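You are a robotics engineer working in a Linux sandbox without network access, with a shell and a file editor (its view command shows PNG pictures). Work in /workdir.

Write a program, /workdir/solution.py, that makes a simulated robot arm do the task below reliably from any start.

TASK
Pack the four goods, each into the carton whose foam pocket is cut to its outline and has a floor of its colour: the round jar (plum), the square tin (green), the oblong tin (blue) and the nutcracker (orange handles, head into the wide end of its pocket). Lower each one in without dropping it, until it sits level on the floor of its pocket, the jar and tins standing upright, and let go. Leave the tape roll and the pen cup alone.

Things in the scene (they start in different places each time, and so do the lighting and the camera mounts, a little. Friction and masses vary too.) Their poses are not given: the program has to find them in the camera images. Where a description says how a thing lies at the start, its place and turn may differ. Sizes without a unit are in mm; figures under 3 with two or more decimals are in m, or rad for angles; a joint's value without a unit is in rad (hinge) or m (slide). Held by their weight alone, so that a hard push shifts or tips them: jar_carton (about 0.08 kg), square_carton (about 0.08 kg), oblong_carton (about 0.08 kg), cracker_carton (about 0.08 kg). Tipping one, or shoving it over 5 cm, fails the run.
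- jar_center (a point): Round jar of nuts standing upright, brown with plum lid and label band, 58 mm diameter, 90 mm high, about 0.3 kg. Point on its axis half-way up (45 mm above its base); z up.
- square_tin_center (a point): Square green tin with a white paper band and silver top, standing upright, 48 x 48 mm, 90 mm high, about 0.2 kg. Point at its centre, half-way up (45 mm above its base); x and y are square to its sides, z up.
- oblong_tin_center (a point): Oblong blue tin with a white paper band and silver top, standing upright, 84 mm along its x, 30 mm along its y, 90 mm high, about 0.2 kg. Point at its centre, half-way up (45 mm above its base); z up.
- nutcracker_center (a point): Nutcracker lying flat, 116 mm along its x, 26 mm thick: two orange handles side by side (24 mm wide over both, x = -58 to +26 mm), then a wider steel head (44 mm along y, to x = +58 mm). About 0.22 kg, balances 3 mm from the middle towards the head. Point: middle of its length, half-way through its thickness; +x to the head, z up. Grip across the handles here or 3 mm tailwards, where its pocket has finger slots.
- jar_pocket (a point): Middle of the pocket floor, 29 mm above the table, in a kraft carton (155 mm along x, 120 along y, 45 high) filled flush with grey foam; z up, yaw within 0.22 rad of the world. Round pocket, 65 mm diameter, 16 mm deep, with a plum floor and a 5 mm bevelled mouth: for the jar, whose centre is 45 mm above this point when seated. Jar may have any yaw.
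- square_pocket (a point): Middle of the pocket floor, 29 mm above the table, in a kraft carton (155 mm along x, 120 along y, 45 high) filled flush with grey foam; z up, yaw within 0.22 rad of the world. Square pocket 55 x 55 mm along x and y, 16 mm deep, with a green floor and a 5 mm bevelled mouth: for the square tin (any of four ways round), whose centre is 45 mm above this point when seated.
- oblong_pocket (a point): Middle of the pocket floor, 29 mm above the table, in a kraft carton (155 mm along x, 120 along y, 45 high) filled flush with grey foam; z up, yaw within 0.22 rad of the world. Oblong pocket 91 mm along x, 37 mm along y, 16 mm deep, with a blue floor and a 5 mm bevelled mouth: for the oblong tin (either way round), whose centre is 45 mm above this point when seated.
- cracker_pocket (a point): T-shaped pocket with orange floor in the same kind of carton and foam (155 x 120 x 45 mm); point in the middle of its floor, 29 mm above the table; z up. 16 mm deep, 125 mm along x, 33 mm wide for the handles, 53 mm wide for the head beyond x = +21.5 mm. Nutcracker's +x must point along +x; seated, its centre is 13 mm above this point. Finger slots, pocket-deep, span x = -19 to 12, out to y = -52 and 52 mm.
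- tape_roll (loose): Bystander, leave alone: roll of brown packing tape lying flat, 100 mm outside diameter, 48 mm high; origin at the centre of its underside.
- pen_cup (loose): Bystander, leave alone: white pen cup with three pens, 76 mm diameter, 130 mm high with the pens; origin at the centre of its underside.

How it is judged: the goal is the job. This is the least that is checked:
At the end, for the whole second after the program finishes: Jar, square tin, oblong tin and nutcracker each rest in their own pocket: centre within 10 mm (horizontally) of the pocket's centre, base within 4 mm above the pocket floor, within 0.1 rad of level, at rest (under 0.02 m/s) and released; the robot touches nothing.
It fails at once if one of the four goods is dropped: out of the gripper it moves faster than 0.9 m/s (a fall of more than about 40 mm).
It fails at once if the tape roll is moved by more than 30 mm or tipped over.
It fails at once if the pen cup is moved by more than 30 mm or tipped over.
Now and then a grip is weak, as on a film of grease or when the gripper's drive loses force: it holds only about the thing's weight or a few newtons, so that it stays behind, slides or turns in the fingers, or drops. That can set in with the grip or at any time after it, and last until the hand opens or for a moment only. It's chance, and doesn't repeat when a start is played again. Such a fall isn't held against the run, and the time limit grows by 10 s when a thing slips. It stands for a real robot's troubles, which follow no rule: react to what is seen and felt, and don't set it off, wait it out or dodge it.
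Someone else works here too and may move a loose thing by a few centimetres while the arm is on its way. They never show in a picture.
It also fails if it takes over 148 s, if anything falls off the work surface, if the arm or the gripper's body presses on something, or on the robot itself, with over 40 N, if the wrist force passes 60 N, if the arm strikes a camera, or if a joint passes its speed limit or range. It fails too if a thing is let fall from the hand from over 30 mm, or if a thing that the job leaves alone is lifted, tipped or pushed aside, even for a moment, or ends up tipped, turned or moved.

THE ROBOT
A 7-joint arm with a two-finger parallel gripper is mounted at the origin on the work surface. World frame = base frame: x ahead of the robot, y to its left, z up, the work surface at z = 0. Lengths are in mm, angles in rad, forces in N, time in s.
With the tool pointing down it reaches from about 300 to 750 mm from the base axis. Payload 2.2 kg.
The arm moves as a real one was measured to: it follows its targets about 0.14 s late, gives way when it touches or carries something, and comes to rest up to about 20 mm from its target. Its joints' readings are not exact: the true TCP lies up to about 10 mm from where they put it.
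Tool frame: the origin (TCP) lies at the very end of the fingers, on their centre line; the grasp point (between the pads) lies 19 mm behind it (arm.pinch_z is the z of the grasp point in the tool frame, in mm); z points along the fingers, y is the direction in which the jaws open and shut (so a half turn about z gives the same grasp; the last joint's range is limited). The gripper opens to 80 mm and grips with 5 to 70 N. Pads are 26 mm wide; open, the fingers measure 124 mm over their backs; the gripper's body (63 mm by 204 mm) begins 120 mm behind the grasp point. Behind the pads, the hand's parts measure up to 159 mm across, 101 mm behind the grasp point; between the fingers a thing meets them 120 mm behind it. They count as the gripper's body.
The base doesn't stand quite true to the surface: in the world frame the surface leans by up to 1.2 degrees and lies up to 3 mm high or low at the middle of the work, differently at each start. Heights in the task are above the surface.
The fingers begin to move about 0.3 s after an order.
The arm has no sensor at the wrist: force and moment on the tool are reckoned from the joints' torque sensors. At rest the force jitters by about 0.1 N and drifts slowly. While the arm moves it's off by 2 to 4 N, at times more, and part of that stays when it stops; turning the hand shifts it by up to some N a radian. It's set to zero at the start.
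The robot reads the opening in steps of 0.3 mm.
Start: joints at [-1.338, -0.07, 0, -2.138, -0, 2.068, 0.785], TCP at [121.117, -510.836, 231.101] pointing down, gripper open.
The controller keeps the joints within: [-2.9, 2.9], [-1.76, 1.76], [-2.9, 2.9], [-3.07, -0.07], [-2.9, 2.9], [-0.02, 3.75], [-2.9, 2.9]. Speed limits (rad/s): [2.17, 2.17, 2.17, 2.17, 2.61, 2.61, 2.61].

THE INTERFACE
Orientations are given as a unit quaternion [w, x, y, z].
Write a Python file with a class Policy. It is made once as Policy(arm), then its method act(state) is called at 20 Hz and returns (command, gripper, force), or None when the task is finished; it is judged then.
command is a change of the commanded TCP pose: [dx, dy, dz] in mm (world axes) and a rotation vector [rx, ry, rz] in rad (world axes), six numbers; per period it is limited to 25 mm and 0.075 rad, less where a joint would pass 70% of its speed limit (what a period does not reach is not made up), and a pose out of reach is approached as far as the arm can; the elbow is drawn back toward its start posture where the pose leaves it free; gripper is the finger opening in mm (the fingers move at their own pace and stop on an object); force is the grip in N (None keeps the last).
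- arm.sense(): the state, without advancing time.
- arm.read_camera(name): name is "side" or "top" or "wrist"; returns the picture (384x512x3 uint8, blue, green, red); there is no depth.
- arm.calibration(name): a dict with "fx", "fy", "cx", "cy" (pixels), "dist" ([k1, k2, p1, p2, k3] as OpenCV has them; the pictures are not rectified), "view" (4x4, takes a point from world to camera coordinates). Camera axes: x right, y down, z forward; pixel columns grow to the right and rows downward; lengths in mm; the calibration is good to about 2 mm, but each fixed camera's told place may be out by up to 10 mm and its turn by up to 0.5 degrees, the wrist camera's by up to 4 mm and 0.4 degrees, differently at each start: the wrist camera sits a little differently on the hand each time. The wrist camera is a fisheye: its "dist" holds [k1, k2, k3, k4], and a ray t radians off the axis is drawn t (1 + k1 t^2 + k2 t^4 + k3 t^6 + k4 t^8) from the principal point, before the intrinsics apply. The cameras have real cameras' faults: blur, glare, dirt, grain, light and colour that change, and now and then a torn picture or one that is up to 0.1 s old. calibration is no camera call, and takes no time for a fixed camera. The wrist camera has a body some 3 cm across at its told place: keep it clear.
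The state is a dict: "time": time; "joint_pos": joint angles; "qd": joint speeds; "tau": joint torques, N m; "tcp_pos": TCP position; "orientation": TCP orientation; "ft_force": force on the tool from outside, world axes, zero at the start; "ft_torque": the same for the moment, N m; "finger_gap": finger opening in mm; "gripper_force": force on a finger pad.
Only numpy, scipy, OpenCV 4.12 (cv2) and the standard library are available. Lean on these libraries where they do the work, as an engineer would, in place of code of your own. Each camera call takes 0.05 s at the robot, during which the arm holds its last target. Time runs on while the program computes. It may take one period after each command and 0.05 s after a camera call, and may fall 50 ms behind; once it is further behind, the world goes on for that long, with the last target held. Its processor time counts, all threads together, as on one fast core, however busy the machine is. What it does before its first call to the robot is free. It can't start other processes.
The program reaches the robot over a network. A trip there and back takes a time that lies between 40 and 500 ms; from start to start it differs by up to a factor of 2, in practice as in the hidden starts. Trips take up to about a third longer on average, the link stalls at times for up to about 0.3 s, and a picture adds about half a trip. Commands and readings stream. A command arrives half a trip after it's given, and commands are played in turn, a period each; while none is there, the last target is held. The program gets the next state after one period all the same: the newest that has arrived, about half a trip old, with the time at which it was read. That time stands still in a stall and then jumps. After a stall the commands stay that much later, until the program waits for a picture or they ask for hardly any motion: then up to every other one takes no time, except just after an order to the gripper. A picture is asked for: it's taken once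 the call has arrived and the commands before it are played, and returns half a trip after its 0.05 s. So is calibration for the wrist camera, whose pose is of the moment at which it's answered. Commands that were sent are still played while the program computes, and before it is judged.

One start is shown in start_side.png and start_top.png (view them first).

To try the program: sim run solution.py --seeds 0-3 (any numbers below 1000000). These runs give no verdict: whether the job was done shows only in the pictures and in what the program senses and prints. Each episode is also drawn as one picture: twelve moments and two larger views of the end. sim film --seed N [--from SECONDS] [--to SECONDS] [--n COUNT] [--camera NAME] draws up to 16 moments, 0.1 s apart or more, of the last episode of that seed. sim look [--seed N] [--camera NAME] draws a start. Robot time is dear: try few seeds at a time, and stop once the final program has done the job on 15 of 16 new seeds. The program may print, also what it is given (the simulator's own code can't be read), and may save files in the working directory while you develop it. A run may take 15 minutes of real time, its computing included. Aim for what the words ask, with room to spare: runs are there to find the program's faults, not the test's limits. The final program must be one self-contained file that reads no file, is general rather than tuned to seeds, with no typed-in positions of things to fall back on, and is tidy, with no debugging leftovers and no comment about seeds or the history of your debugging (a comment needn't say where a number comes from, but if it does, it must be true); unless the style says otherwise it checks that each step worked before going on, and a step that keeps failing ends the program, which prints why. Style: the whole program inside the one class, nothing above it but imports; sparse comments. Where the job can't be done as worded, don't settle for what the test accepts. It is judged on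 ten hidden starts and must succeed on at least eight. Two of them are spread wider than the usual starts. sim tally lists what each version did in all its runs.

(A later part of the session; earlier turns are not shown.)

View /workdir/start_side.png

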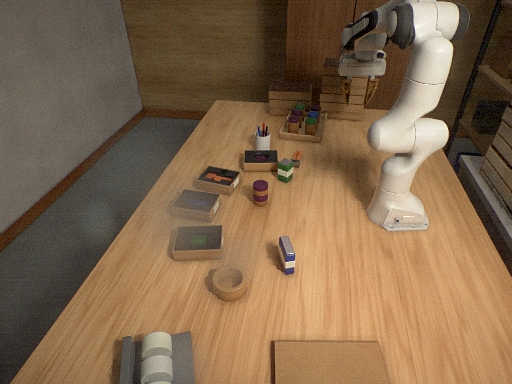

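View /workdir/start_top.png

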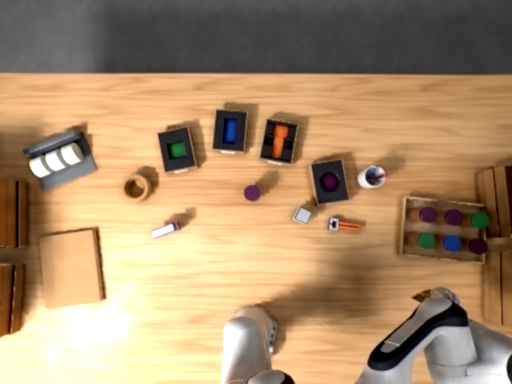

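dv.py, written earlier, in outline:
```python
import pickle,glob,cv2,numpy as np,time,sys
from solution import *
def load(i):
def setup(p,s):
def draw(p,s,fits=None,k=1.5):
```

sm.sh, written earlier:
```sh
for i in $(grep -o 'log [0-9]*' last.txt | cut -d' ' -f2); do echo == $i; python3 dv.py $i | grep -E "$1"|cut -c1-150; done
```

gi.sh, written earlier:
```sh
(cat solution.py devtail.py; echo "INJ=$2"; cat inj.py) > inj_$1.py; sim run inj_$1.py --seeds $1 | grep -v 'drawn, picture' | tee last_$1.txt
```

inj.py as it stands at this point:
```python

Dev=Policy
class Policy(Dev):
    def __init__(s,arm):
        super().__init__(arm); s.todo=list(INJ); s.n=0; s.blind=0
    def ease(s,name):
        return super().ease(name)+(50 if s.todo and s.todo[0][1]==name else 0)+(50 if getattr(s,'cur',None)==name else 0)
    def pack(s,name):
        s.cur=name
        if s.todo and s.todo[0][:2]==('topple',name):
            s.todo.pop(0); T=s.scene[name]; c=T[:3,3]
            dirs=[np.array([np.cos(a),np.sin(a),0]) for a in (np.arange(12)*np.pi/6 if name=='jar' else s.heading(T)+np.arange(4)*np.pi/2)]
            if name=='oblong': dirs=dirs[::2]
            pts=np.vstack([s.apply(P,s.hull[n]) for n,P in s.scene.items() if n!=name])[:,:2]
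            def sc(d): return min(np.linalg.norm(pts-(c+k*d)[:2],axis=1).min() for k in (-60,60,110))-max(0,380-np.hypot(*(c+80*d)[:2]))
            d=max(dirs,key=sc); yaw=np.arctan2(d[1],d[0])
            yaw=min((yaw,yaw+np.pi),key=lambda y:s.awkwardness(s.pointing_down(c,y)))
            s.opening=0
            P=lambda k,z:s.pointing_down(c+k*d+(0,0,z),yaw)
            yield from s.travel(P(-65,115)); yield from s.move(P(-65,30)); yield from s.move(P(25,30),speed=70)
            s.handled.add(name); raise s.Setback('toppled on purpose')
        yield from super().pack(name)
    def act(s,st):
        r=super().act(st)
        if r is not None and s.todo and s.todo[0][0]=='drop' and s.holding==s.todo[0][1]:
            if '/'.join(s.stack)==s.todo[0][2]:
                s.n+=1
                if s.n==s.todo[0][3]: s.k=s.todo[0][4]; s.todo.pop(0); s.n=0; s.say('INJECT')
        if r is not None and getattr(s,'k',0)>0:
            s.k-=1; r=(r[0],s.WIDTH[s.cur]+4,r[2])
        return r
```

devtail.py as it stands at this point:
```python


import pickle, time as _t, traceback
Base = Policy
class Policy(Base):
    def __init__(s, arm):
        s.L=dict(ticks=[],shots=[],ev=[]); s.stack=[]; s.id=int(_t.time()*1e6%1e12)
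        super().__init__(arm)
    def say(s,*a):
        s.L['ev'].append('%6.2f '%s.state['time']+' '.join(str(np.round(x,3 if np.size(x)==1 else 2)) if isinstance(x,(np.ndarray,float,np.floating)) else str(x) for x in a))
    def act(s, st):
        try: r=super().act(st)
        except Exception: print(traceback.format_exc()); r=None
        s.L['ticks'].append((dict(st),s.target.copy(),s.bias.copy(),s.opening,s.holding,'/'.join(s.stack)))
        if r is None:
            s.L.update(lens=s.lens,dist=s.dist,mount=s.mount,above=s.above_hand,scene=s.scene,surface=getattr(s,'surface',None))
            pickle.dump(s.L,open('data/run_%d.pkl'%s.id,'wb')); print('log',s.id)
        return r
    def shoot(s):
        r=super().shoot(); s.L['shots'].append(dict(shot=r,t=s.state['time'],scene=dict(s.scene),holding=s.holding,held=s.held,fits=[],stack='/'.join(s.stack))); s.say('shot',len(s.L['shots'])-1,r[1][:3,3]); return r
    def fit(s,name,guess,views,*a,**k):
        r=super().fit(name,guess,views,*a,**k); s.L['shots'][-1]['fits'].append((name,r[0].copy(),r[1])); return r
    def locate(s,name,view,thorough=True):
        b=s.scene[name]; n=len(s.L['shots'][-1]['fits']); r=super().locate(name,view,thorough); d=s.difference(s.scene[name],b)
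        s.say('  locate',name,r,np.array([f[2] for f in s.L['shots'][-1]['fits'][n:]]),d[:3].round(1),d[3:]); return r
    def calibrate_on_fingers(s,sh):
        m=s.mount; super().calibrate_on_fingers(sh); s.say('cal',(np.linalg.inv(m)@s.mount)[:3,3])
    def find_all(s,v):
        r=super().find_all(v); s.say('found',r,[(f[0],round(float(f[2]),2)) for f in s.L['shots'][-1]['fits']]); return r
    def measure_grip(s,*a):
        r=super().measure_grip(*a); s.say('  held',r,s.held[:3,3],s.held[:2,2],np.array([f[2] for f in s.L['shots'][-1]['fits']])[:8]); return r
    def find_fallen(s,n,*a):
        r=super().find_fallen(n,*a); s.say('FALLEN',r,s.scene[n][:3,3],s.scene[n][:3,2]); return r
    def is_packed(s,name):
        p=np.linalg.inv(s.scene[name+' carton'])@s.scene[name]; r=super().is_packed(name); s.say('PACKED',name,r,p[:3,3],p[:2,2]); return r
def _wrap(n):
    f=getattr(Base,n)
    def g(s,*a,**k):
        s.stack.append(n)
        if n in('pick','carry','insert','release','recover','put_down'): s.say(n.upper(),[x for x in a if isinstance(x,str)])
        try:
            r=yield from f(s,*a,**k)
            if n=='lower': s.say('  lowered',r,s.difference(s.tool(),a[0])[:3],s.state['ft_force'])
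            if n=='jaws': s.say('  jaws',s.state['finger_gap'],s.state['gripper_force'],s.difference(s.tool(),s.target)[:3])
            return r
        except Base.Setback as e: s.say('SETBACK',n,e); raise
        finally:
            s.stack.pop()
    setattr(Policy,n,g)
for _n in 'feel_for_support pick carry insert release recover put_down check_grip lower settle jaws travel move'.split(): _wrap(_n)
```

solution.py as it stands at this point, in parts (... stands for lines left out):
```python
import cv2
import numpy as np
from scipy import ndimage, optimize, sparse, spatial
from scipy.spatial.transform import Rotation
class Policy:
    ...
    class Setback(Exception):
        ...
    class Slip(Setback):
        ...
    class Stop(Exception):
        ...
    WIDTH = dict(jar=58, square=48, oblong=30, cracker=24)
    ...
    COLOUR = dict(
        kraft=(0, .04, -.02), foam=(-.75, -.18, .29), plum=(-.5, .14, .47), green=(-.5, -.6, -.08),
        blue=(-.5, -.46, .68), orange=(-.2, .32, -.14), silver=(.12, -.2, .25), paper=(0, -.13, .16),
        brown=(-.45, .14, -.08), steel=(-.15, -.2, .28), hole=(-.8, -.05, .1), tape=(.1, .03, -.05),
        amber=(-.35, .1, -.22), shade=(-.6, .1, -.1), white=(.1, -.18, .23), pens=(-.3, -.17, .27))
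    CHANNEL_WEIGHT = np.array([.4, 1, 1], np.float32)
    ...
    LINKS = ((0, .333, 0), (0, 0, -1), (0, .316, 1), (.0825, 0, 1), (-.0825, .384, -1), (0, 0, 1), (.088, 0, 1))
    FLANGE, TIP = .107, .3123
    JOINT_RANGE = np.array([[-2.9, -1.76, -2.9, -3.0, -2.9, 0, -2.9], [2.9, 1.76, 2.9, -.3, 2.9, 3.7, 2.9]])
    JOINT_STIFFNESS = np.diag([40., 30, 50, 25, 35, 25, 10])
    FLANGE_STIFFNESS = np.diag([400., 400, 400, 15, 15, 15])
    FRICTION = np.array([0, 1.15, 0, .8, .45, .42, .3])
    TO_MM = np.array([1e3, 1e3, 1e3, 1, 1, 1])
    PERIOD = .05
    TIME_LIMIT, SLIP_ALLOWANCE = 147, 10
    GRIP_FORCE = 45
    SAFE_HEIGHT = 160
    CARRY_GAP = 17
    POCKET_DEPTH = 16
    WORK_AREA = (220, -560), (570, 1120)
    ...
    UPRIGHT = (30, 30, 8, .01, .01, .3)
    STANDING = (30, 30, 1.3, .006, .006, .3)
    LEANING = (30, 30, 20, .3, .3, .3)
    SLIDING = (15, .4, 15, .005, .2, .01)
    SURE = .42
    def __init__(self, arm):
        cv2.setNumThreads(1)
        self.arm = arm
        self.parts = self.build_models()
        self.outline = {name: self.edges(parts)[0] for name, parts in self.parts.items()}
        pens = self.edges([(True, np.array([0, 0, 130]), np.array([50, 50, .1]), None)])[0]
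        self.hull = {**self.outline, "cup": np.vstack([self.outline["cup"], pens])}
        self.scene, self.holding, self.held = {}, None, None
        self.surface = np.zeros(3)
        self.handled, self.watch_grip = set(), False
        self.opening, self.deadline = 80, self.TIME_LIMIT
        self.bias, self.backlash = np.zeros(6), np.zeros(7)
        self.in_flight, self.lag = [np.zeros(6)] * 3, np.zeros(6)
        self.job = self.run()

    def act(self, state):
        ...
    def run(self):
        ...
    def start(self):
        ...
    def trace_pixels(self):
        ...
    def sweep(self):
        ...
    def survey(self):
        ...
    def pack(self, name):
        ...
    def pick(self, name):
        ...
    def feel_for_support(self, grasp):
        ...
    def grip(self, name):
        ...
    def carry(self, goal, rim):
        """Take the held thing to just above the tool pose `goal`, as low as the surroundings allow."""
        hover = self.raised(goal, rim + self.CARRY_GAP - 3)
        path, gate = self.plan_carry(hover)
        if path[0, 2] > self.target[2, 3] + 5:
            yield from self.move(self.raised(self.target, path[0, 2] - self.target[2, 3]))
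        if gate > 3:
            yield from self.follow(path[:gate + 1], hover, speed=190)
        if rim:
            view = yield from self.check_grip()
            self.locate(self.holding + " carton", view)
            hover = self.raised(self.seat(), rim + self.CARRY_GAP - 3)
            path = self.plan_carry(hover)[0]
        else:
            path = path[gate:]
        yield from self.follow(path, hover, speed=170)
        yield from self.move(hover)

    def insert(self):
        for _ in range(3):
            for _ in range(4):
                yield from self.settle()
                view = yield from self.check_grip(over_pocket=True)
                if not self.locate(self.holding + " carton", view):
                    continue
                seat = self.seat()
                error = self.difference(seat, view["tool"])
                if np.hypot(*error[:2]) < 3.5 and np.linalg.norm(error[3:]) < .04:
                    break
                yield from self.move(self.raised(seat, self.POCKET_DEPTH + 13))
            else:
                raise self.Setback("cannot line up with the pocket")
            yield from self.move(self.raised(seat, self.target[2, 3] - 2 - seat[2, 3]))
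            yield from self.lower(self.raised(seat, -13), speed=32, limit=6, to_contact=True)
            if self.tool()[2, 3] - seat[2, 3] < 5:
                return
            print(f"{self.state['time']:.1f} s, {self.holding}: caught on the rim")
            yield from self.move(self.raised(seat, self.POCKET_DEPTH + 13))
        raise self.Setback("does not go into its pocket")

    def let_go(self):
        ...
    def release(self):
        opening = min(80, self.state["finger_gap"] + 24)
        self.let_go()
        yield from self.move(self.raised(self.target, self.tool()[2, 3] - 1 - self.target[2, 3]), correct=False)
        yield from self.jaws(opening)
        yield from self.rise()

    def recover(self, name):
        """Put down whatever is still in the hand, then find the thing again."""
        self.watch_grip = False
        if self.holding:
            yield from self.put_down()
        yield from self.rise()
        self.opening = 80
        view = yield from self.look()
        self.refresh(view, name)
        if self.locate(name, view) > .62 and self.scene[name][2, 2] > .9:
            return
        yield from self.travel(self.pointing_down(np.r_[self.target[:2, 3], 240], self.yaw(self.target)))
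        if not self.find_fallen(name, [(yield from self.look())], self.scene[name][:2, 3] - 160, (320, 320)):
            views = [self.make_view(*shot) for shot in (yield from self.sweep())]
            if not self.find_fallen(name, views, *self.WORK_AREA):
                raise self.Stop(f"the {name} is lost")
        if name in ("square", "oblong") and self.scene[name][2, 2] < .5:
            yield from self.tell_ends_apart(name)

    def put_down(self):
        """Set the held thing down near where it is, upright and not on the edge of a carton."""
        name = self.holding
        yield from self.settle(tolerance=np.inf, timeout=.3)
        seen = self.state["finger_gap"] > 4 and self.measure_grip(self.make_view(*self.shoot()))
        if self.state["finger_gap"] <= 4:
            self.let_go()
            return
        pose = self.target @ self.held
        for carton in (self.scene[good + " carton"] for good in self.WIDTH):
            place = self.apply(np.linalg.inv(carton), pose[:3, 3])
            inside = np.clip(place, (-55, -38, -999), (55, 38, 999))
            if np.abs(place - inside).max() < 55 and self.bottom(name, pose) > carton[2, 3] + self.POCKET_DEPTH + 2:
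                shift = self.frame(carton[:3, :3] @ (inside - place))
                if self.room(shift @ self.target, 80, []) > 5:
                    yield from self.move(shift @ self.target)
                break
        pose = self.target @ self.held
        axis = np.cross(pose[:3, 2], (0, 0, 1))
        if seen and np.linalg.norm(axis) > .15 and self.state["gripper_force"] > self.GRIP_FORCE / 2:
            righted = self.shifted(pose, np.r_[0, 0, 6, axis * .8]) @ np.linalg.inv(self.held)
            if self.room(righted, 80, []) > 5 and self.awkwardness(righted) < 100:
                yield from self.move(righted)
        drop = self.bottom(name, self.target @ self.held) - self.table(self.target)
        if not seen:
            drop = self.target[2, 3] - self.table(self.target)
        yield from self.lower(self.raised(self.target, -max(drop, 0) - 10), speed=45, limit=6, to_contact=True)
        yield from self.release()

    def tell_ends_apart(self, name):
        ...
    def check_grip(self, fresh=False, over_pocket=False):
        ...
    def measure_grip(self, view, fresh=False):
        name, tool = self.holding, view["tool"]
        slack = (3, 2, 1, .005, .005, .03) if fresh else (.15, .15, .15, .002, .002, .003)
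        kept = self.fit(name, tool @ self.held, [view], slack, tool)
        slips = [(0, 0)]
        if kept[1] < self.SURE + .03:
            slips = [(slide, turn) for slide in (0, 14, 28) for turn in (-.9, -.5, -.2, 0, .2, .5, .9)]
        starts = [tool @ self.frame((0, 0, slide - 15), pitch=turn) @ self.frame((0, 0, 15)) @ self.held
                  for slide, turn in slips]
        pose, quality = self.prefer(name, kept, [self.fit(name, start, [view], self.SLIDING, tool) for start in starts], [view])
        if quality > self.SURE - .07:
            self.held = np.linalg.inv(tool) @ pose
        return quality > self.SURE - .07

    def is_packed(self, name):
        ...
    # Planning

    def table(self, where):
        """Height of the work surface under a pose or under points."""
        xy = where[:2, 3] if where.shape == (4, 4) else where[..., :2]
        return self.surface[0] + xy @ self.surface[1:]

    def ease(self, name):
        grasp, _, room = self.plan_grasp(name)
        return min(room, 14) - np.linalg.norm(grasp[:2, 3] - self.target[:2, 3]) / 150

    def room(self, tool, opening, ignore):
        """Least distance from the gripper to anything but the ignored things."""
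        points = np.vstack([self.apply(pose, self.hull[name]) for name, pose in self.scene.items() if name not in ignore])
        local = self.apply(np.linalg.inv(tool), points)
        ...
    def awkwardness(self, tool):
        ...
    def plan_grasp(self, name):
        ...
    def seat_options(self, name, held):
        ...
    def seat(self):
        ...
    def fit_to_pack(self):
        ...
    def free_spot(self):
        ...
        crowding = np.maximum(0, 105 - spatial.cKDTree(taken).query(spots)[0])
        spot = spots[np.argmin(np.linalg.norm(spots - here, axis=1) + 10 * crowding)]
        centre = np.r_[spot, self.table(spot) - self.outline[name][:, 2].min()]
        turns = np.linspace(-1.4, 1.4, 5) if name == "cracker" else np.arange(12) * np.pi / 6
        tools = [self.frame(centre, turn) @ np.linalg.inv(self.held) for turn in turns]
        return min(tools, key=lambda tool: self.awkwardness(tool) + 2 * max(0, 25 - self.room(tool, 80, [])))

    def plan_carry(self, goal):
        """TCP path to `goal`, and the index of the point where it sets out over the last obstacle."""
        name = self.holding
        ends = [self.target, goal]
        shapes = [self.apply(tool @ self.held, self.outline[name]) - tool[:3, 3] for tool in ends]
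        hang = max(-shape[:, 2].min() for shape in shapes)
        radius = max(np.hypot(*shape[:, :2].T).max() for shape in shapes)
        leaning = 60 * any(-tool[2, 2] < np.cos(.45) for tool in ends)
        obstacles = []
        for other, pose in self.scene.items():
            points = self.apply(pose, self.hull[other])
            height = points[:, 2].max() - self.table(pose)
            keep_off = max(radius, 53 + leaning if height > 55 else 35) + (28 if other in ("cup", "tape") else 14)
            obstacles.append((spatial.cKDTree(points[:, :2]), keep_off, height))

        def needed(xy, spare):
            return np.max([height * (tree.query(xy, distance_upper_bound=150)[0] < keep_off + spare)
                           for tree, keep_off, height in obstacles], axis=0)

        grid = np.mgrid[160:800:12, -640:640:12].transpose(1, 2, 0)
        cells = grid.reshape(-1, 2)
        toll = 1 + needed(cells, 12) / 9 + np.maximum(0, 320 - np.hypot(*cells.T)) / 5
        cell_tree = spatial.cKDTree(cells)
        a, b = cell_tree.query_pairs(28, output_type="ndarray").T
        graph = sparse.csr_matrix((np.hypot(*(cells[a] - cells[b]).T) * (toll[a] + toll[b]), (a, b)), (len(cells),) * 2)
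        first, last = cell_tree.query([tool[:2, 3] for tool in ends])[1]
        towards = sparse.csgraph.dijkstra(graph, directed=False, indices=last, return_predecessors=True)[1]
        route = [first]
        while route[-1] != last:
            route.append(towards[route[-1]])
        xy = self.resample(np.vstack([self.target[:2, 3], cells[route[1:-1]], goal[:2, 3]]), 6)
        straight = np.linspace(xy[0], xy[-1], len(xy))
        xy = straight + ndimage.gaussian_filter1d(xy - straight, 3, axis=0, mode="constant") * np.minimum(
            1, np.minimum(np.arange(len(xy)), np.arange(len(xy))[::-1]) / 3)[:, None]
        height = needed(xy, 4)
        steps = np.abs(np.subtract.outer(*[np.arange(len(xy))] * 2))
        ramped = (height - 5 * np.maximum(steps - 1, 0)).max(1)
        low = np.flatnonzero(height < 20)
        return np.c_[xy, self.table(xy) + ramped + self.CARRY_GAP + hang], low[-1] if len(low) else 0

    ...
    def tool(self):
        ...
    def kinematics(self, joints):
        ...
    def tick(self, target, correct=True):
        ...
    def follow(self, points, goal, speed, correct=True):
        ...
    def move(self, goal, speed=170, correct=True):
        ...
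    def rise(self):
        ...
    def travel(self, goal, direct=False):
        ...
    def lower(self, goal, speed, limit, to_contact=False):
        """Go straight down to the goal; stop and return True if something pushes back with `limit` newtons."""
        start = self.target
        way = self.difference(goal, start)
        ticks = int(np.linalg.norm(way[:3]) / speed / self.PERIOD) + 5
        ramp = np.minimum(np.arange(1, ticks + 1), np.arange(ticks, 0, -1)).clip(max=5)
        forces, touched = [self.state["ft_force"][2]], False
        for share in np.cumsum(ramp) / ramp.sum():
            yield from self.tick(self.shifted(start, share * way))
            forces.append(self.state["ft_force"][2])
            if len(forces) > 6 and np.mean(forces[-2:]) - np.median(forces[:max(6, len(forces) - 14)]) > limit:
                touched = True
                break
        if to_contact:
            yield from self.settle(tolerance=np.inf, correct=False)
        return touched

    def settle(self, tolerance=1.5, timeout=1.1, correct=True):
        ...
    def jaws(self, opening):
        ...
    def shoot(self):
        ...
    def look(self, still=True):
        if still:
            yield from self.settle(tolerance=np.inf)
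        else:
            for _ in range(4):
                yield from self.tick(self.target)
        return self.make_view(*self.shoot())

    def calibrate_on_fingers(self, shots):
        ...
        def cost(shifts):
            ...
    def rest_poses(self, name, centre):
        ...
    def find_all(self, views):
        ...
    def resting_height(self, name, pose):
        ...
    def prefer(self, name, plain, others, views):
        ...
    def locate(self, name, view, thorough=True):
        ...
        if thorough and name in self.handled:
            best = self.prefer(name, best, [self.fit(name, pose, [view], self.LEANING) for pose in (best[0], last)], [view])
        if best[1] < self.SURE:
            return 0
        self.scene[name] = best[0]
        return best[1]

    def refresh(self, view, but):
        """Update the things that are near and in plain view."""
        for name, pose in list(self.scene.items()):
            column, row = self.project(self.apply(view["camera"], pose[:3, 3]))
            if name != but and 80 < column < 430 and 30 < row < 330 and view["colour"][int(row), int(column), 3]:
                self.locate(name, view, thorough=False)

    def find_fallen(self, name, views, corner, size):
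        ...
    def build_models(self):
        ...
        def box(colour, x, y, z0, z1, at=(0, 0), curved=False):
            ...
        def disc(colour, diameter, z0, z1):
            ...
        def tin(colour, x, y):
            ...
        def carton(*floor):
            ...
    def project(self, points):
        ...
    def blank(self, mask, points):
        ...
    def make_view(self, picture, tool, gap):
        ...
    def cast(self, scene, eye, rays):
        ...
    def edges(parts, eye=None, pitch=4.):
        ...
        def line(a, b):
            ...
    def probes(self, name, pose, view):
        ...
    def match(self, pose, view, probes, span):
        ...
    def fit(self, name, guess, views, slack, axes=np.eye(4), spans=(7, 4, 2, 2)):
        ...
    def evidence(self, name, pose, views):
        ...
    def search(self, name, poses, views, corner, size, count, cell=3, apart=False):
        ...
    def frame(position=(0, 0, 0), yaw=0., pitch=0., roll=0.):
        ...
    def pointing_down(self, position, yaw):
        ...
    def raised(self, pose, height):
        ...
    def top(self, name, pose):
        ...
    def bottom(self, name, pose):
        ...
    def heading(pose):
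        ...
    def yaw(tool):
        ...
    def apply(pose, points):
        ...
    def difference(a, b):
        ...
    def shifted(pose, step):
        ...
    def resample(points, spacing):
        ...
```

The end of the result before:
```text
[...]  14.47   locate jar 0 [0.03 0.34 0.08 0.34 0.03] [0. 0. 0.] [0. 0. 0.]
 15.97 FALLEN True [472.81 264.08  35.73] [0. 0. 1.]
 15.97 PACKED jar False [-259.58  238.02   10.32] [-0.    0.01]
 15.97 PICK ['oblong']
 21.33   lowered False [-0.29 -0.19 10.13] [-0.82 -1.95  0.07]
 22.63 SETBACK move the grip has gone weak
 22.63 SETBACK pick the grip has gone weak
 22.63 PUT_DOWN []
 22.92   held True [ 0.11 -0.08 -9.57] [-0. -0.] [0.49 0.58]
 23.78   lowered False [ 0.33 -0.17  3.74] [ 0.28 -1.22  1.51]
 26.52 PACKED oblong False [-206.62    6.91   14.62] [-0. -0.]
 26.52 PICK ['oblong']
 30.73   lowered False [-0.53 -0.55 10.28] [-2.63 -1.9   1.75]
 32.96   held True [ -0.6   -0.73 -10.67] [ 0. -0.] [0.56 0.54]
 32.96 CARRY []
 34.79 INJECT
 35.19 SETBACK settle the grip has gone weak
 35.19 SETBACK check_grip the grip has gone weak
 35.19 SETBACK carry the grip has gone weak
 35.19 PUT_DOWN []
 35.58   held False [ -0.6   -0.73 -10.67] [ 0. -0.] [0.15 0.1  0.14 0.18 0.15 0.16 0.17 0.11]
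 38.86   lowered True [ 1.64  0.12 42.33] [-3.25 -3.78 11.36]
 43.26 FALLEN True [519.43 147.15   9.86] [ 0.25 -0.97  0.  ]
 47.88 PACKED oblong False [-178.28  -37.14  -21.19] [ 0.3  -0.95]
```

```bash
cd /workdir; python3 dv.py 217061910217 t 21.5 23 | awk 'NR%2' | cut -c1-150; python3 dv.py 217061910217 t 33 39 | awk 'NR%3==0' | cut -c1-150; sim film --seed 10 --from 33.5 --to 41 --n 16 --camera wrist
python3 - <<'E'
from dv import *
ims=[]
for i,ts in ((216898915634,(13.9,25.1,79.2,88.2)),(217061910217,(14.5,16,35.6,43.3,47.8))):
    p,L=load(i)
    for t in ts:
        s=min(L['shots'],key=lambda s:abs(s['t']-t)); ims.append(draw(p,s,k=1.25))
sheet(ims,3)
E
```

View /workdir/m.png

```text
21.53 [494.4 192.9  36. ] [-0.5 -0.4  1.3] [-1.  2.  0.] [0.3 3.2 5.7] [-0.4 -1.  -0.2] 53.9 0.0 pick/settle
21.63 [494.4 192.9  36. ] [-0.6 -0.5  0.4] [-1.  2.  0.] [0.4 3.3 5.7] [-0.7 -1.3  1.4] 53.9 0.0 pick/settle
21.73 [494.4 192.9  36. ] [-0.4 -0.4  0.5] [-1.  1.  0.] [0.5 3.3 5.7] [-0.4 -1.6  1.5] 53.9 0.0 pick/jaws
21.83 [494.4 192.9  36. ] [-0.2 -0.3  0.5] [-1.  1.  0.] [0.5 3.3 5.7] [-0.8 -1.9  1.2] 53.9 0.0 pick/jaws
21.93 [494.4 192.9  36. ] [-0.2 -0.2  0.5] [-0.  1.  0.] [0.5 3.3 5.7] [-0.7 -1.8  1.1] 53.9 0.0 pick/jaws
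22.03 [494.4 192.9  36. ] [-0.1 -0.1  0.5] [-0.  1.  0.] [0.5 3.3 5.7] [-0.7 -2.   1.1] 53.9 0.0 pick/jaws
22.13 [494.4 192.9  36. ] [-0.1 -0.1  0.5] [-0.  1.  0.] [0.5 3.3 5.7] [-0.7 -2.   1.1] 52.8 0.0 pick/jaws
22.23 [494.4 192.9  36. ] [-0.1 -0.1  0.5] [0. 1. 0.] [0.5 3.3 5.7] [-0.6 -2.   1.1] 45.7 0.0 pick/jaws
22.33 [494.4 192.9  36. ] [-0.1 -0.1  0.5] [0. 1. 0.] [0.5 3.3 5.7] [-0.8 -2.   1.2] 34.9 0.0 pick/jaws
22.43 [494.4 192.9  36. ] [-0.1 -0.1  0.6] [0. 0. 0.] [0.5 3.3 5.7] [-0.3 -2.   1.1] 28.1 45.0 pick/jaws
22.53 [494.4 192.9  36. ] [-0.  -0.1  0.6] [0. 0. 0.] [0.5 3.3 5.7] [-0.3 -1.9  1.3] 28.1 45.0 pick/jaws
22.63 [494.4 192.9  36.6] [-0. -0.  0.] [1. 0. 0.] [0.5 3.3 5.6] [-0.2 -2.1  1. ] 29.2 15.3 recover/put_down/settle
22.73 [494.4 192.9  36.6] [-0. -0.  0.] [ 1.  0. -0.] [0.5 3.3 5.5] [-0.3 -1.8  0.9] 29.4 13.1 recover/put_down/settle
33.19 [494.9 194.3  63.1] [ 2.8  0.9 -8.6] [-1. -4.  0.] [0.5 0.9 5. ] [-1.9 -1.4 -1.6] 28.1 43.5 carry/move
33.34 [494.9 194.3  76.1] [  1.1   0.3 -21. ] [-3.  1.  1.] [0.2 0.8 5. ] [-2.5 -1.  -1.9] 28.1 43.5 carry/move
33.49 [494.9 194.3  95.5] [ -0.4  -0.2 -34.4] [-4.  4.  1.] [0.1 0.8 5. ] [-1.1 -1.4 -3.5] 28.1 43.5 carry/move
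33.63 [494.9 194.3 116.4] [ -0.3  -0.1 -42. ] [-4.  6.  1.] [0.2 0.8 5. ] [ 0.9 -0.9 -3.5] 28.1 43.5 carry/move
33.79 [494.9 194.3 131.5] [  0.9   0.6 -34.9] [-3.  5.  1.] [0.1 0.8 5. ] [-1.6 -1.5 -2.9] 28.1 43.5 carry/move
33.94 [494.9 194.3 140.2] [  1.2   0.9 -21.7] [-1.  2.  1.] [0.  0.7 5. ] [-0.1 -1.2 -3. ] 28.1 43.5 carry/move
34.09 [495.6 194.  142.3] [-0.2  1.1 -8.4] [ 0. -0. -4.] [-0.1  0.6  5. ] [-0.4 -1.2 -1.4] 28.1 43.5 carry
34.24 [501.7 190.4 142.2] [-7.1  4.4 -1.5] [  1.  -2. -44.] [0.1 0.4 4.8] [-0.9 -2.7 -1.3] 28.1 43.5 carry
34.39 [511.1 180.  142. ] [-15.6  14.1  -1. ] [   2.   -2. -107.] [0.1 0.4 4.7] [-1.3 -2.1 -2. ] 28.1 43.5 carry
34.54 [528.  172.1 136.3] [-27.7  16.8   4.3] [   2.   -2. -174.] [0.1 0.4 4.7] [-1.1 -0.2 -2.3] 28.1 43.5 carry
34.68 [541.3 172.9 122.8] [-30.6   6.2  17.8] [   4.   -3. -196.] [0.1 0.4 4.7] [-2.3 -2.4 -1.3] 28.1 43.5 carry
34.84 [550.1 174.2 114.9] [-23.6  -3.6  19.7] [   4.   -5. -145.] [0.1 0.4 4.7] [-1.8 -2.  -0.2] 28.1 43.5 carry
34.99 [553.6 174.6 111.7] [-14.5  -4.6   9.7] [  2.  -3. -82.] [0.1 0.5 4.7] [-0.4 -2.5 -1.2] 28.1 43.5 carry
35.14 [553.6 174.6 111.7] [-5.9 -2.3 -1.7] [  0.   1. -27.] [0.3 0.7 4.9] [-1.4 -2.2 -2. ] 28.1 43.5 carry/check_grip/settle
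35.29 [553.6 174.6 111.7] [-1.1 -0.8 -5.2] [ -0.   1. -12.] [0.9 0.9 5.6] [-1.  -2.8  0.2] 33.3 0.0 recover/put_down/settle
35.44 [553.6 174.6 111.3] [ 2.5  0.3 -1.8] [  2.  -5. -12.] [0.9 0.9 5.8] [-2.2 -2.   0.8] 34.1 0.0 recover/put_down/lower
36.26 [553.6 174.6 107.2] [3.4 0.6 4. ] [  2.  -5. -12.] [-0.1  0.7  5.6] [-0.  -2.1  0.4] 0.6 0.0 recover/put_down/lower
36.41 [553.6 174.6 100.5] [ 2.8  0.5 10.2] [  1.  -4. -11.] [-0.9  0.5  5.6] [ 0.1 -2.6  1.5] 0.6 0.0 recover/put_down/lower
36.55 [553.6 174.6  93.7] [ 0.6  0.1 13.7] [ 1. -2. -4.] [-1.3  0.5  5.6] [-0.9 -1.3  1.6] 0.6 0.0 recover/put_down/lower
36.70 [553.6 174.6  87. ] [-1.3 -0.4 14.5] [ 1. -1. -0.] [-1.1  0.5  5.6] [ 0.  -2.4  2. ] 0.6 0.0 recover/put_down/lower
36.85 [553.6 174.6  80.3] [-2.  -0.6 14.4] [ 0. -0.  1.] [-0.7  0.7  5.6] [ 0.6 -2.6  1. ] 0.6 0.0 recover/put_down/lower
37.01 [553.6 174.6  73.5] [-1.8 -0.6 13.7] [-0. -0.  1.] [-0.3  0.8  5.6] [-0.4 -2.5  2.8] 0.6 0.0 recover/put_down/lower
37.16 [553.6 174.6  66.8] [-1.4 -0.5 13.6] [-0. -0.  1.] [-0.   0.9  5.6] [-1.2 -1.5  1.5] 0.6 0.0 recover/put_down/lower
37.31 [553.6 174.6  60.1] [-0.9 -0.4 13.6] [-1. -0.  1.] [0.2 1.  5.6] [-0.6 -0.6  1.7] 0.6 0.0 recover/put_down/lower
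37.46 [553.6 174.6  53.3] [-0.6 -0.3 13.6] [-1. -0.  1.] [0.4 1.  5.6] [-0.4 -1.3  0.7] 0.6 0.0 recover/put_down/lower
37.61 [553.6 174.6  46.6] [-0.4 -0.3 13.7] [-1. -0.  1.] [0.5 1.1 5.6] [-1.1 -2.   0.8] 0.6 0.0 recover/put_down/lower
37.76 [553.6 174.6  39.8] [-0.3 -0.3 13.7] [-1. -0.  1.] [0.5 1.2 5.6] [-0.9  0.5  0.8] 0.6 0.0 recover/put_down/lower
37.91 [553.6 174.6  33.1] [-0.2 -0.3 13.7] [-1. -1.  1.] [0.6 1.2 5.6] [ 0.1 -0.7  1.1] 0.6 0.0 recover/put_down/lower
38.02 [553.6 174.6  26.4] [-0.2 -0.3 15.3] [-1. -1.  1.] [0.6 1.3 5.6] [-1.  -1.3 -0.5] 0.6 0.0 recover/put_down/lower
38.21 [553.6 174.6  19.6] [ 0.1 -0.3 14.7] [-1. -1.  1.] [0.6 1.4 5.6] [-1.4 -2.3  6.2] 0.6 3.1 recover/put_down/lower
38.36 [553.6 174.6  12.9] [ 0.5 -0.1 21.2] [-1. -2.  1.] [0.6 1.4 5.6] [-2.  -2.3  6.7] 0.6 3.1 recover/put_down/lower
38.50 [553.6 174.6  10.6] [ 0.8 -0.1 22.7] [-0. -4.  1.] [0.5 1.4 5.6] [-3.1 -2.8  9.5] 0.6 4.7 recover/put_down/lower/settle
38.66 [553.6 174.6  10.6] [ 1.3  0.1 22. ] [ 0. -7.  1.] [0.5 1.4 5.6] [-3.8 -3.4 12.1] 0.6 6.0 recover/put_down/lower/settle
38.81 [553.6 174.6  10.6] [ 1.6  0.1 22.1] [ 1. -8.  1.] [0.5 1.4 5.6] [-3.1 -4.  11.4] 0.6 5.8 recover/put_down/lower/settle
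38.96 [553.6 174.6  15.7] [ 1.6  0.1 17. ] [ 1. -8.  1.] [0.5 1.4 5.6] [-3.2 -3.8 11.4] 0.6 5.8 recover/put_down/release/move
picture: /workdir/pics/part_0_10.png
```

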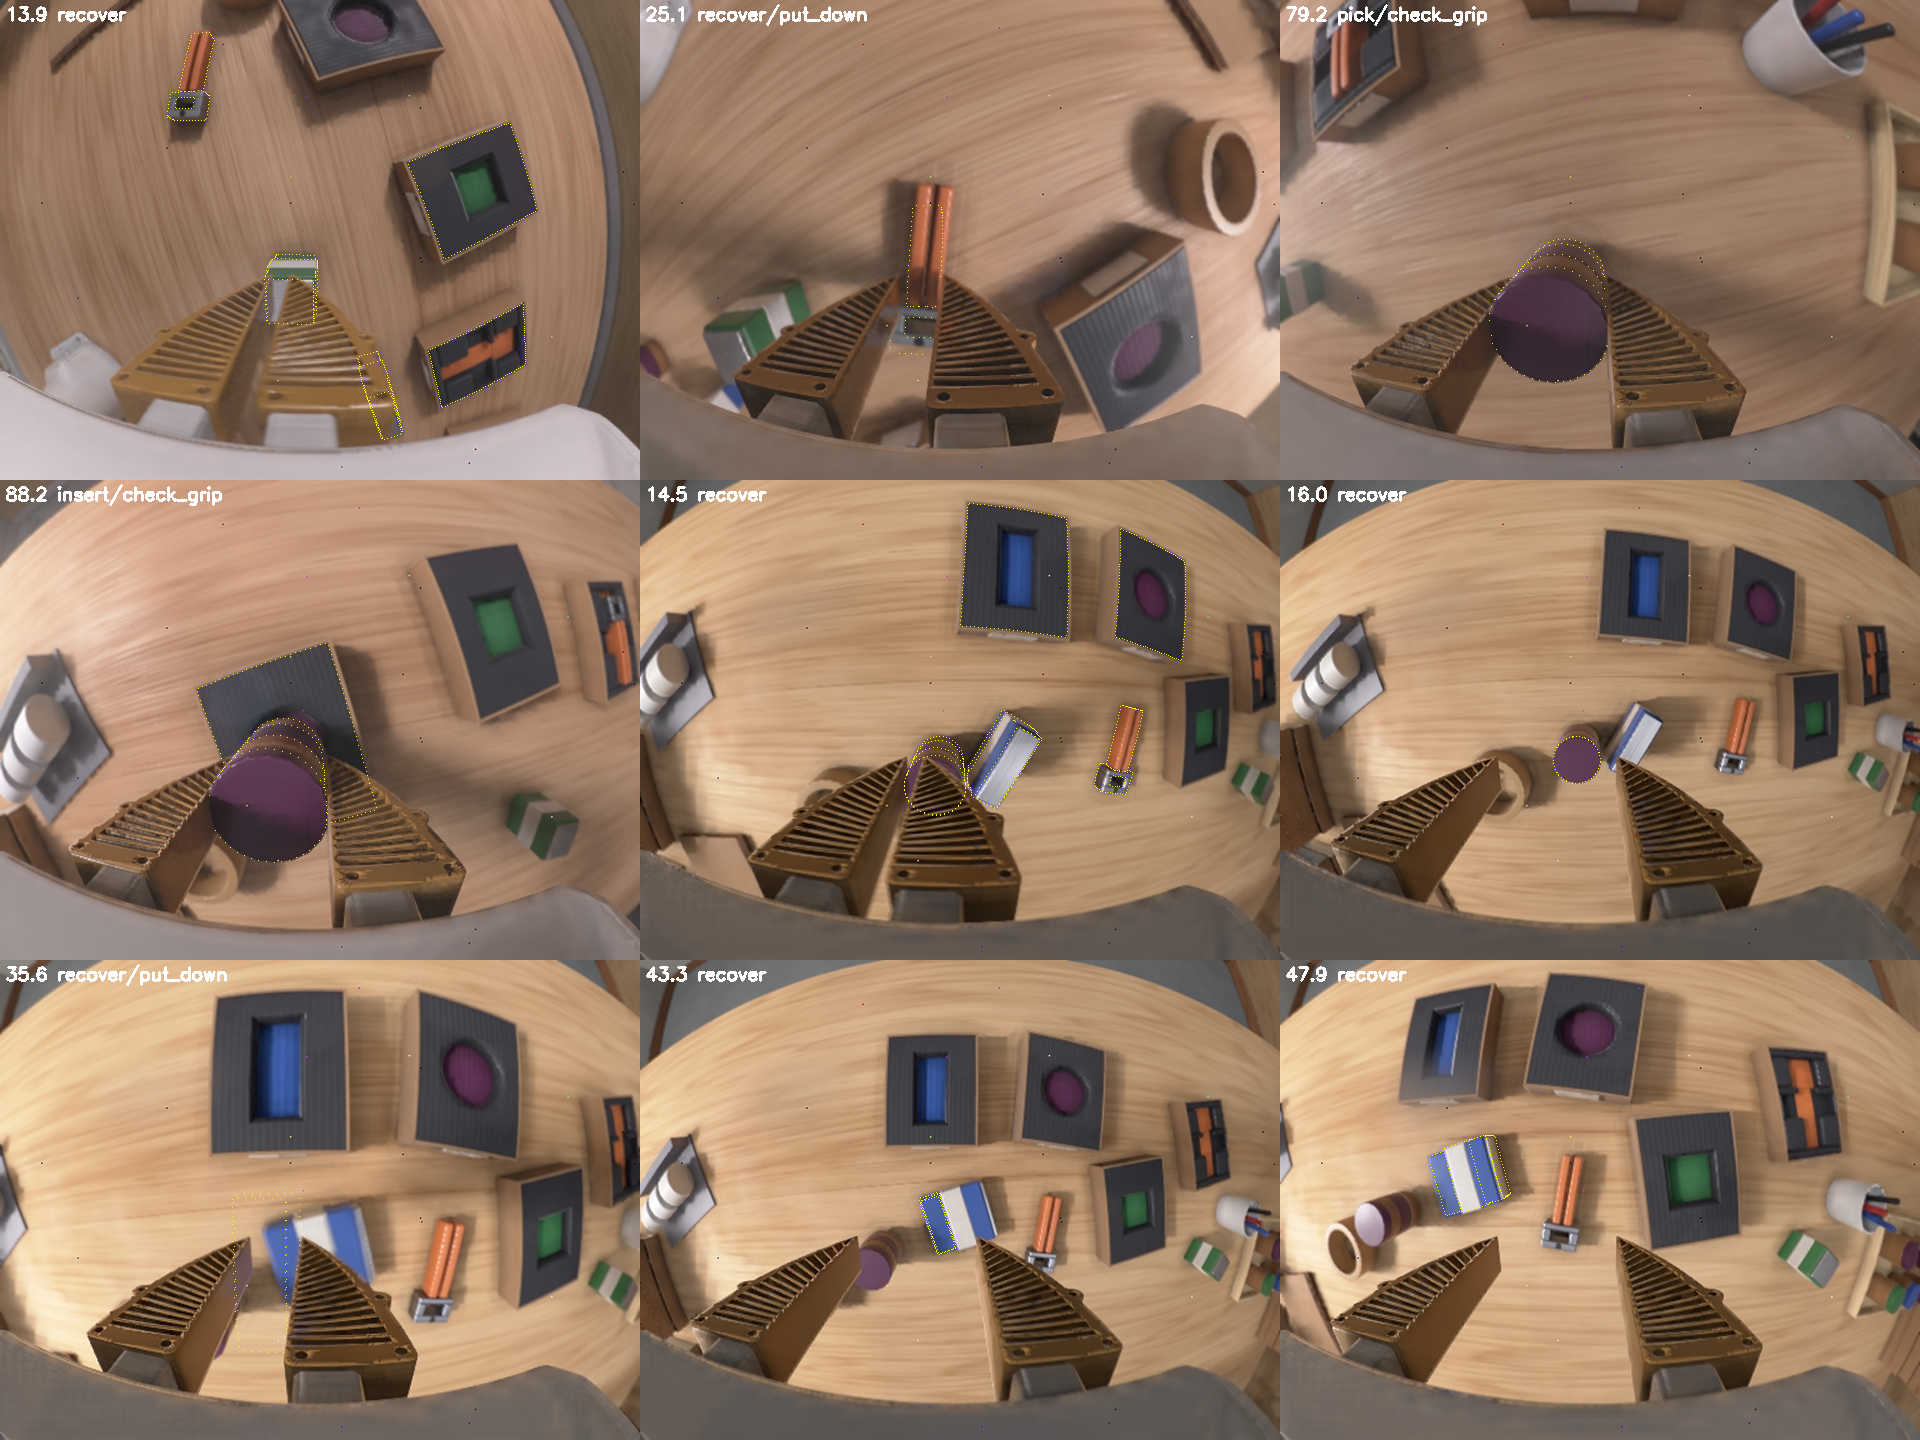

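```bash
cd /workdir; python3 - <<'E'
s=open('solution.py').read()
def rep(a,b):
    global s
    assert s.count(a)==1,(s.count(a),a)
    s=s.replace(a,b)
def between(a,b,new):
    global s
    i=s.index(a); j=s.index(b,i); s=s[:i]+new+s[j:]
between('''        path, gate = self.plan_carry(hover)''','''    def insert''','''        path, heights = self.plan_carry(hover)
        if heights[0] > heights.min():
            yield from self.move(self.way_out(hover, heights.min()), speed=120)
            path, heights = self.plan_carry(hover)
        low = np.flatnonzero(heights < 1)
        if rim and len(low) and low[-1] > 10:
            yield from self.glide(path[:low[-1] + 1], hover)
            view = yield from self.check_grip()
            self.refresh(view)
            hover = self.raised(self.seat(), rim + self.CARRY_GAP - 3)
            path = self.plan_carry(hover)[0]
        yield from self.glide(path, hover)
        yield from self.move(hover)

    def glide(self, path, goal):
        if path[0, 2] > self.target[2, 3] + 12:
            yield from self.move(self.raised(self.target, path[0, 2] - self.target[2, 3]))
        yield from self.follow(path[1:], goal, speed=180)

''')
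between('''    def plan_carry''','''        grid = np.mgrid[160''','''    def carried_shapes(self, goal):
        return [self.apply(tool @ self.held, self.outline[self.holding]) - tool[:3, 3] for tool in (self.target, goal)]

    def height_map(self, goal):
        """A function that tells how high the held thing must be carried at given places, whatever its turn."""
        radius = max(np.hypot(*shape[:, :2].T).max() for shape in self.carried_shapes(goal))
        leaning = 60 * any(-tool[2, 2] < np.cos(.45) for tool in (self.target, goal))
        obstacles = []
        for other, pose in self.scene.items():
            points = self.apply(pose, self.hull[other])
            tree, height = spatial.cKDTree(points[:, :2]), points[:, 2].max() - self.table(pose)
            reach = max(radius, 50 + leaning if height > 55 else 35)
            margin = 28 if other in ("cup", "tape") else 14
            obstacles.append((tree, reach + np.clip(tree.query(goal[:2, 3])[0] - reach - 14, 8, margin), height))
        return lambda xy, spare: np.max([height * (tree.query(xy, distance_upper_bound=170)[0] < keep_off + spare)
                                         for tree, keep_off, height in obstacles], axis=0)

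    def way_out(self, goal, level):
        """Where to slide the held thing, unturned, to get clear of close neighbours without climbing over them."""
        fingers = [(x, side * (self.WIDTH[self.holding] / 2 + min(22, 2 + .45 * up)), -up)
                   for x in (-13, 0, 13) for side in (-1, 1) for up in range(0, 100, 15)]
        body = self.apply(self.target, np.vstack([self.apply(self.held, self.outline[self.holding][::2]), fingers]))
        turns, lengths = np.arange(16) * np.pi / 8, np.arange(0, 97, 8)
        shifts = np.c_[np.cos(turns), np.sin(turns)][:, None] * lengths[:, None]
        safe = np.ones(shifts.shape[:2], bool)
        for other, pose in self.scene.items():
            points = self.apply(pose, self.hull[other])
            near = body[body[:, 2] < points[:, 2].max() + 12, :2]
            if len(near) and np.linalg.norm(pose[:2, 3] - self.target[:2, 3]) < 280:
                gaps = spatial.cKDTree(points[:, :2]).query(shifts[:, :, None] + near, distance_upper_bound=30)[0].min(2)
                safe &= gaps >= np.clip(gaps[:, :1] - 1, 6, 26 if other in ("cup", "tape") else 14)
        places = self.target[:2, 3] + shifts
        good = np.logical_and.accumulate(safe, axis=1) & (self.height_map(goal)(places, 12) <= level + 5)
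        if not good.any():
            return self.target
        cost = 2 * lengths + np.linalg.norm(places - goal[:2, 3], axis=2)
        return self.frame(np.r_[shifts[good][cost[good].argmin()], 0]) @ self.target

    def plan_carry(self, goal):
        """TCP path to `goal` that avoids climbing where it can, and the climb at each of its points."""
        needed = self.height_map(goal)
''')
rep("for tool in ends])[1]","for tool in (self.target, goal)])[1]")
between('''        low = np.flatnonzero(height < 20)''','''
    # Motion''','''        hang = max(-shape[:, 2].min() for shape in self.carried_shapes(goal))
        return np.c_[xy, self.table(xy) + ramped + self.CARRY_GAP + hang], ramped
''')
rep("ramped = (height - 5 * np.maximum(steps - 1, 0)).max(1)","ramped = (height - 8 * np.maximum(steps - 1, 0)).max(1)")
rep("def refresh(self, view, but):","def refresh(self, view, but=None):")
rep('''        yield from self.rise()
        self.opening = 80
        view''','''        yield from self.rise()
        yield from self.jaws(80)
        view''')
rep('''        if self.state["finger_gap"] <= 4:
''','''        yield from self.tick(self.target)
        if self.state["finger_gap"] <= 4 or not (seen or self.state["gripper_force"] > 1):
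''')
rep('''                touched = True
                break
''','''                touched = True
            if touched or (self.holding and self.state["finger_gap"] < 4):
                break
''')
rep("slack = (3, 2, 1, .005","slack = (3, 2, 2.5, .005")
rep("        if kept[1] < self.SURE + .03:\n","        if kept[1] < (.4 if fresh else .72 * self.grip_quality):\n")
rep('''        if quality > self.SURE - .07:
            self.held = np.linalg.inv(tool) @ pose
        return quality > self.SURE - .07
''','''        if fresh:
            self.grip_quality = quality
        if quality > .28:
            self.held = np.linalg.inv(tool) @ pose
        return quality > .28
''')
rep("self.handled, self.watch_grip = set(), False","self.handled, self.watch_grip, self.grip_quality = set(), False, .6")
rep("self.raised(seat, -13)","self.raised(seat, -15)")
rep('''        return min(room, 14) - np''','''        return min(room, 14) - 3 * (name == "oblong") - np''')
rep('''    def ease(self, name):
''','''    def ease(self, name):
        """Which good to take next. The oblong tin topples most easily, so it waits for a clear table."""
''')
open('solution.py','w').write(s)
s=open('inj.py').read()
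i=s.index("            s.todo.pop(0); T="); j=s.index("        yield from super().pack")
s=s[:i]+'''            s.todo.pop(0); yield from s.pick(name); yield from s.carry(s.free_spot(),0)
            P=s.target@s.held; s.watch_grip=False
            opts=[s.shifted(P,np.r_[0,0,0,s.target[:3,1]*a])@np.linalg.inv(s.held) for a in (-.95,.95)]
            T=min(opts,key=lambda t:s.awkwardness(t)-min(30,s.room(t,80,[])))
            yield from s.move(T); yield from s.lower(s.raised(T,-45),40,5,True); yield from s.release()
            raise s.Setback('toppled on purpose')
'''+s[j:]
s=s.replace("(50 if getattr","(150 if getattr")
open('inj.py','w').write(s)
E
sed -i "s/'feel_for_support pick/'glide feel_for_support pick/" devtail.py
bash gi.sh 9 "[('topple','square')]" & bash gi.sh 11 "[('topple','jar')]"; wait; cat last_9.txt last_11.txt > last.txt; bash sm.sh 'held|lowered|PACKED|SETB|locate.* 0 |FALL|INJ|PICK|CARRY|PUT'
```

```text
seed 11: ran (73.07 s, 6.3 s of it while the program computed)
  peaks (forces smoothed over 0.04 s; joint_speed as a share of its limit): {'wrist_N': 9.12, 'joint_speed': 0.72}
  printed:
    21.3 s, jar: toppled on purpose
    38.9 s, jar: put down for a better grip
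    55.4 s, jar: cannot line up with it
    62.8 s, jar: cannot line up with it
    70.2 s, jar: cannot line up with it
    Stopped: the jar keeps failing.
    log 217231185393
1 run
seed 9: ran (139.52 s, 5.74 s of it while the program computed)
  peaks (forces smoothed over 0.04 s; joint_speed as a share of its limit): {'wrist_N': 11.63, 'joint_speed': 0.71}; upsets: ['jar was moved 22 mm at 95.7 s']
  printed:
    21.6 s, square: toppled on purpose
    47.2 s, square: put down for a better grip
    All four goods are packed.
    log 217231185393
1 run
== 217231185393
  6.89 PICK ['square']
 13.36   lowered False [-0.41 -0.23 16.63] [-5.78  1.12 -0.67]
 15.61   held True [ -0.31  -0.07 -11.86] [-0.  0.] [0.7  0.71]
 15.61 CARRY []
 19.51   lowered True [ 3.88 -2.8  33.49] [-4.78  2.33  4.04]
 24.59 FALLEN True [445.18 164.7   23.4 ] [-0.05  1.    0.03]
 29.54 PACKED square False [-180.76   31.55   -2.54] [0.15 0.99]
 29.54 PICK ['square']
 42.27   lowered False [-3.76  2.38  5.68] [-3.56  0.84 -1.2 ]
 44.52   held True [ -5.69   0.53 -10.1 ] [ 0.87 -0.  ] [0.56 0.58]
 44.52 CARRY []
 47.17 PUT_DOWN []
 47.57   held True [ -5.71   0.61 -10.11] [0.87 0.  ] [0.48 0.58]
 48.77   lowered True [ 1.89  3.2  15.51] [-6.35 -2.01  3.14]
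 54.42 FALLEN True [437.4  165.92  42.94] [-0. -0.  1.]
 54.42 PACKED square False [-191.92   39.39   16.53] [-0. -0.]
 54.42 PICK ['square']
 59.88   lowered False [-0.39 -0.43 10.69] [-5.22  1.46 -0.22]
 62.12   held True [ -0.19  -0.06 -11.33] [-0.  0.] [0.66 0.67]
 62.12 CARRY []
 65.36   held True [ -0.2   -0.06 -11.32] [-0.  0.] [0.67 0.69]
 66.57   held True [ -0.2   -0.07 -11.32] [-0.  0.] [0.68 0.69]
 68.60   lowered True [ 0.22 -0.68 11.8 ] [-4.97  0.26  3.08]
 71.24 PACKED square True [ 0.94  1.06 45.24] [-0.  0.]
 71.24 PICK ['cracker']
 79.34   lowered True [ 0.47  0.15 23.34] [-8.07 -1.97 10.07]
 81.80   held True [-3.28 -0.52 -5.23] [-0. -0.] [0.67 0.73]
 81.80 CARRY []
 85.42   held True [-3.29 -0.49 -5.23] [ 0. -0.] [0.59 0.61]
 88.58   held True [-3.3  -0.49 -5.24] [ 0. -0.] [0.51 0.57]
 89.63   held True [-3.31 -0.51 -5.25] [ 0. -0.] [0.66 0.71]
 91.70   lowered False [ 0.13  0.47 10.54] [-5.41 -0.78  2.47]
 94.46 PACKED cracker True [-1.27  2.11 12.98] [0. 0.]
 94.46 PICK ['jar']
101.55   lowered False [-0.21  0.45  9.34] [-5.87 -0.53  0.53]
103.86   held True [ -0.18  -0.16 -14.89] [ 0. -0.] [0.52 0.56]
103.86 CARRY []
107.93   held True [ -0.2   -0.17 -14.91] [ 0. -0.] [0.47 0.5 ]
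111.75   held True [ -0.19  -0.2  -14.92] [ 0. -0.] [0.58 0.59]
113.85   lowered True [ 0.91 -0.74 11.83] [-5.2  -1.91  0.85]
116.46 PACKED jar True [5.400e-01 1.000e-02 4.431e+01] [-0.  0.]
116.46 PICK ['oblong']
122.56   lowered False [-0.14  0.08 10.2 ] [-4.9   2.29 -1.48]
124.93   held True [-1.000e-02 -3.000e-01 -1.199e+01] [-0. -0.] [0.66 0.67]
124.93 CARRY []
127.91   held True [ -0.03  -0.27 -12.  ] [-0. -0.] [0.55 0.57]
131.54   held True [ -0.04  -0.26 -12.  ] [-0. -0.] [0.57 0.58]
133.07   held True [ -0.05  -0.24 -12.01] [-0. -0.] [0.57 0.6 ]
135.11   lowered True [ 0.59  0.69 11.92] [-5.17 -0.08  2.6 ]
138.07 PACKED oblong True [-0.44  2.36 44.51] [-0.  0.]
== 217231185393
  6.89 PICK ['square']
 13.36   lowered False [-0.41 -0.23 16.63] [-5.78  1.12 -0.67]
 15.61   held True [ -0.31  -0.07 -11.86] [-0.  0.] [0.7  0.71]
 15.61 CARRY []
 19.51   lowered True [ 3.88 -2.8  33.49] [-4.78  2.33  4.04]
 24.59 FALLEN True [445.18 164.7   23.4 ] [-0.05  1.    0.03]
 29.54 PACKED square False [-180.76   31.55   -2.54] [0.15 0.99]
 29.54 PICK ['square']
 42.27   lowered False [-3.76  2.38  5.68] [-3.56  0.84 -1.2 ]
 44.52   held True [ -5.69   0.53 -10.1 ] [ 0.87 -0.  ] [0.56 0.58]
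 44.52 CARRY []
 47.17 PUT_DOWN []
 47.57   held True [ -5.71   0.61 -10.11] [0.87 0.  ] [0.48 0.58]
 48.77   lowered True [ 1.89  3.2  15.51] [-6.35 -2.01  3.14]
 54.42 FALLEN True [437.4  165.92  42.94] [-0. -0.  1.]
 54.42 PACKED square False [-191.92   39.39   16.53] [-0. -0.]
 54.42 PICK ['square']
 59.88   lowered False [-0.39 -0.43 10.69] [-5.22  1.46 -0.22]
 62.12   held True [ -0.19  -0.06 -11.33] [-0.  0.] [0.66 0.67]
 62.12 CARRY []
 65.36   held True [ -0.2   -0.06 -11.32] [-0.  0.] [0.67 0.69]
 66.57   held True [ -0.2   -0.07 -11.32] [-0.  0.] [0.68 0.69]
 68.60   lowered True [ 0.22 -0.68 11.8 ] [-4.97  0.26  3.08]
 71.24 PACKED square True [ 0.94  1.06 45.24] [-0.  0.]
 71.24 PICK ['cracker']
 79.34   lowered True [ 0.47  0.15 23.34] [-8.07 -1.97 10.07]
 81.80   held True [-3.28 -0.52 -5.23] [-0. -0.] [0.67 0.73]
 81.80 CARRY []
 85.42   held True [-3.29 -0.49 -5.23] [ 0. -0.] [0.59 0.61]
 88.58   held True [-3.3  -0.49 -5.24] [ 0. -0.] [0.51 0.57]
 89.63   held True [-3.31 -0.51 -5.25] [ 0. -0.] [0.66 0.71]
 91.70   lowered False [ 0.13  0.47 10.54] [-5.41 -0.78  2.47]
 94.46 PACKED cracker True [-1.27  2.11 12.98] [0. 0.]
 94.46 PICK ['jar']
101.55   lowered False [-0.21  0.45  9.34] [-5.87 -0.53  0.53]
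103.86   held True [ -0.18  -0.16 -14.89] [ 0. -0.] [0.52 0.56]
103.86 CARRY []
107.93   held True [ -0.2   -0.17 -14.91] [ 0. -0.] [0.47 0.5 ]
111.75   held True [ -0.19  -0.2  -14.92] [ 0. -0.] [0.58 0.59]
113.85   lowered True [ 0.91 -0.74 11.83] [-5.2  -1.91  0.85]
116.46 PACKED jar True [5.400e-01 1.000e-02 4.431e+01] [-0.  0.]
116.46 PICK ['oblong']
122.56   lowered False [-0.14  0.08 10.2 ] [-4.9   2.29 -1.48]
124.93   held True [-1.000e-02 -3.000e-01 -1.199e+01] [-0. -0.] [0.66 0.67]
124.93 CARRY []
127.91   held True [ -0.03  -0.27 -12.  ] [-0. -0.] [0.55 0.57]
131.54   held True [ -0.04  -0.26 -12.  ] [-0. -0.] [0.57 0.58]
133.07   held True [ -0.05  -0.24 -12.01] [-0. -0.] [0.57 0.6 ]
135.11   lowered True [ 0.59  0.69 11.92] [-5.17 -0.08  2.6 ]
138.07 PACKED oblong True [-0.44  2.36 44.51] [-0.  0.]
```

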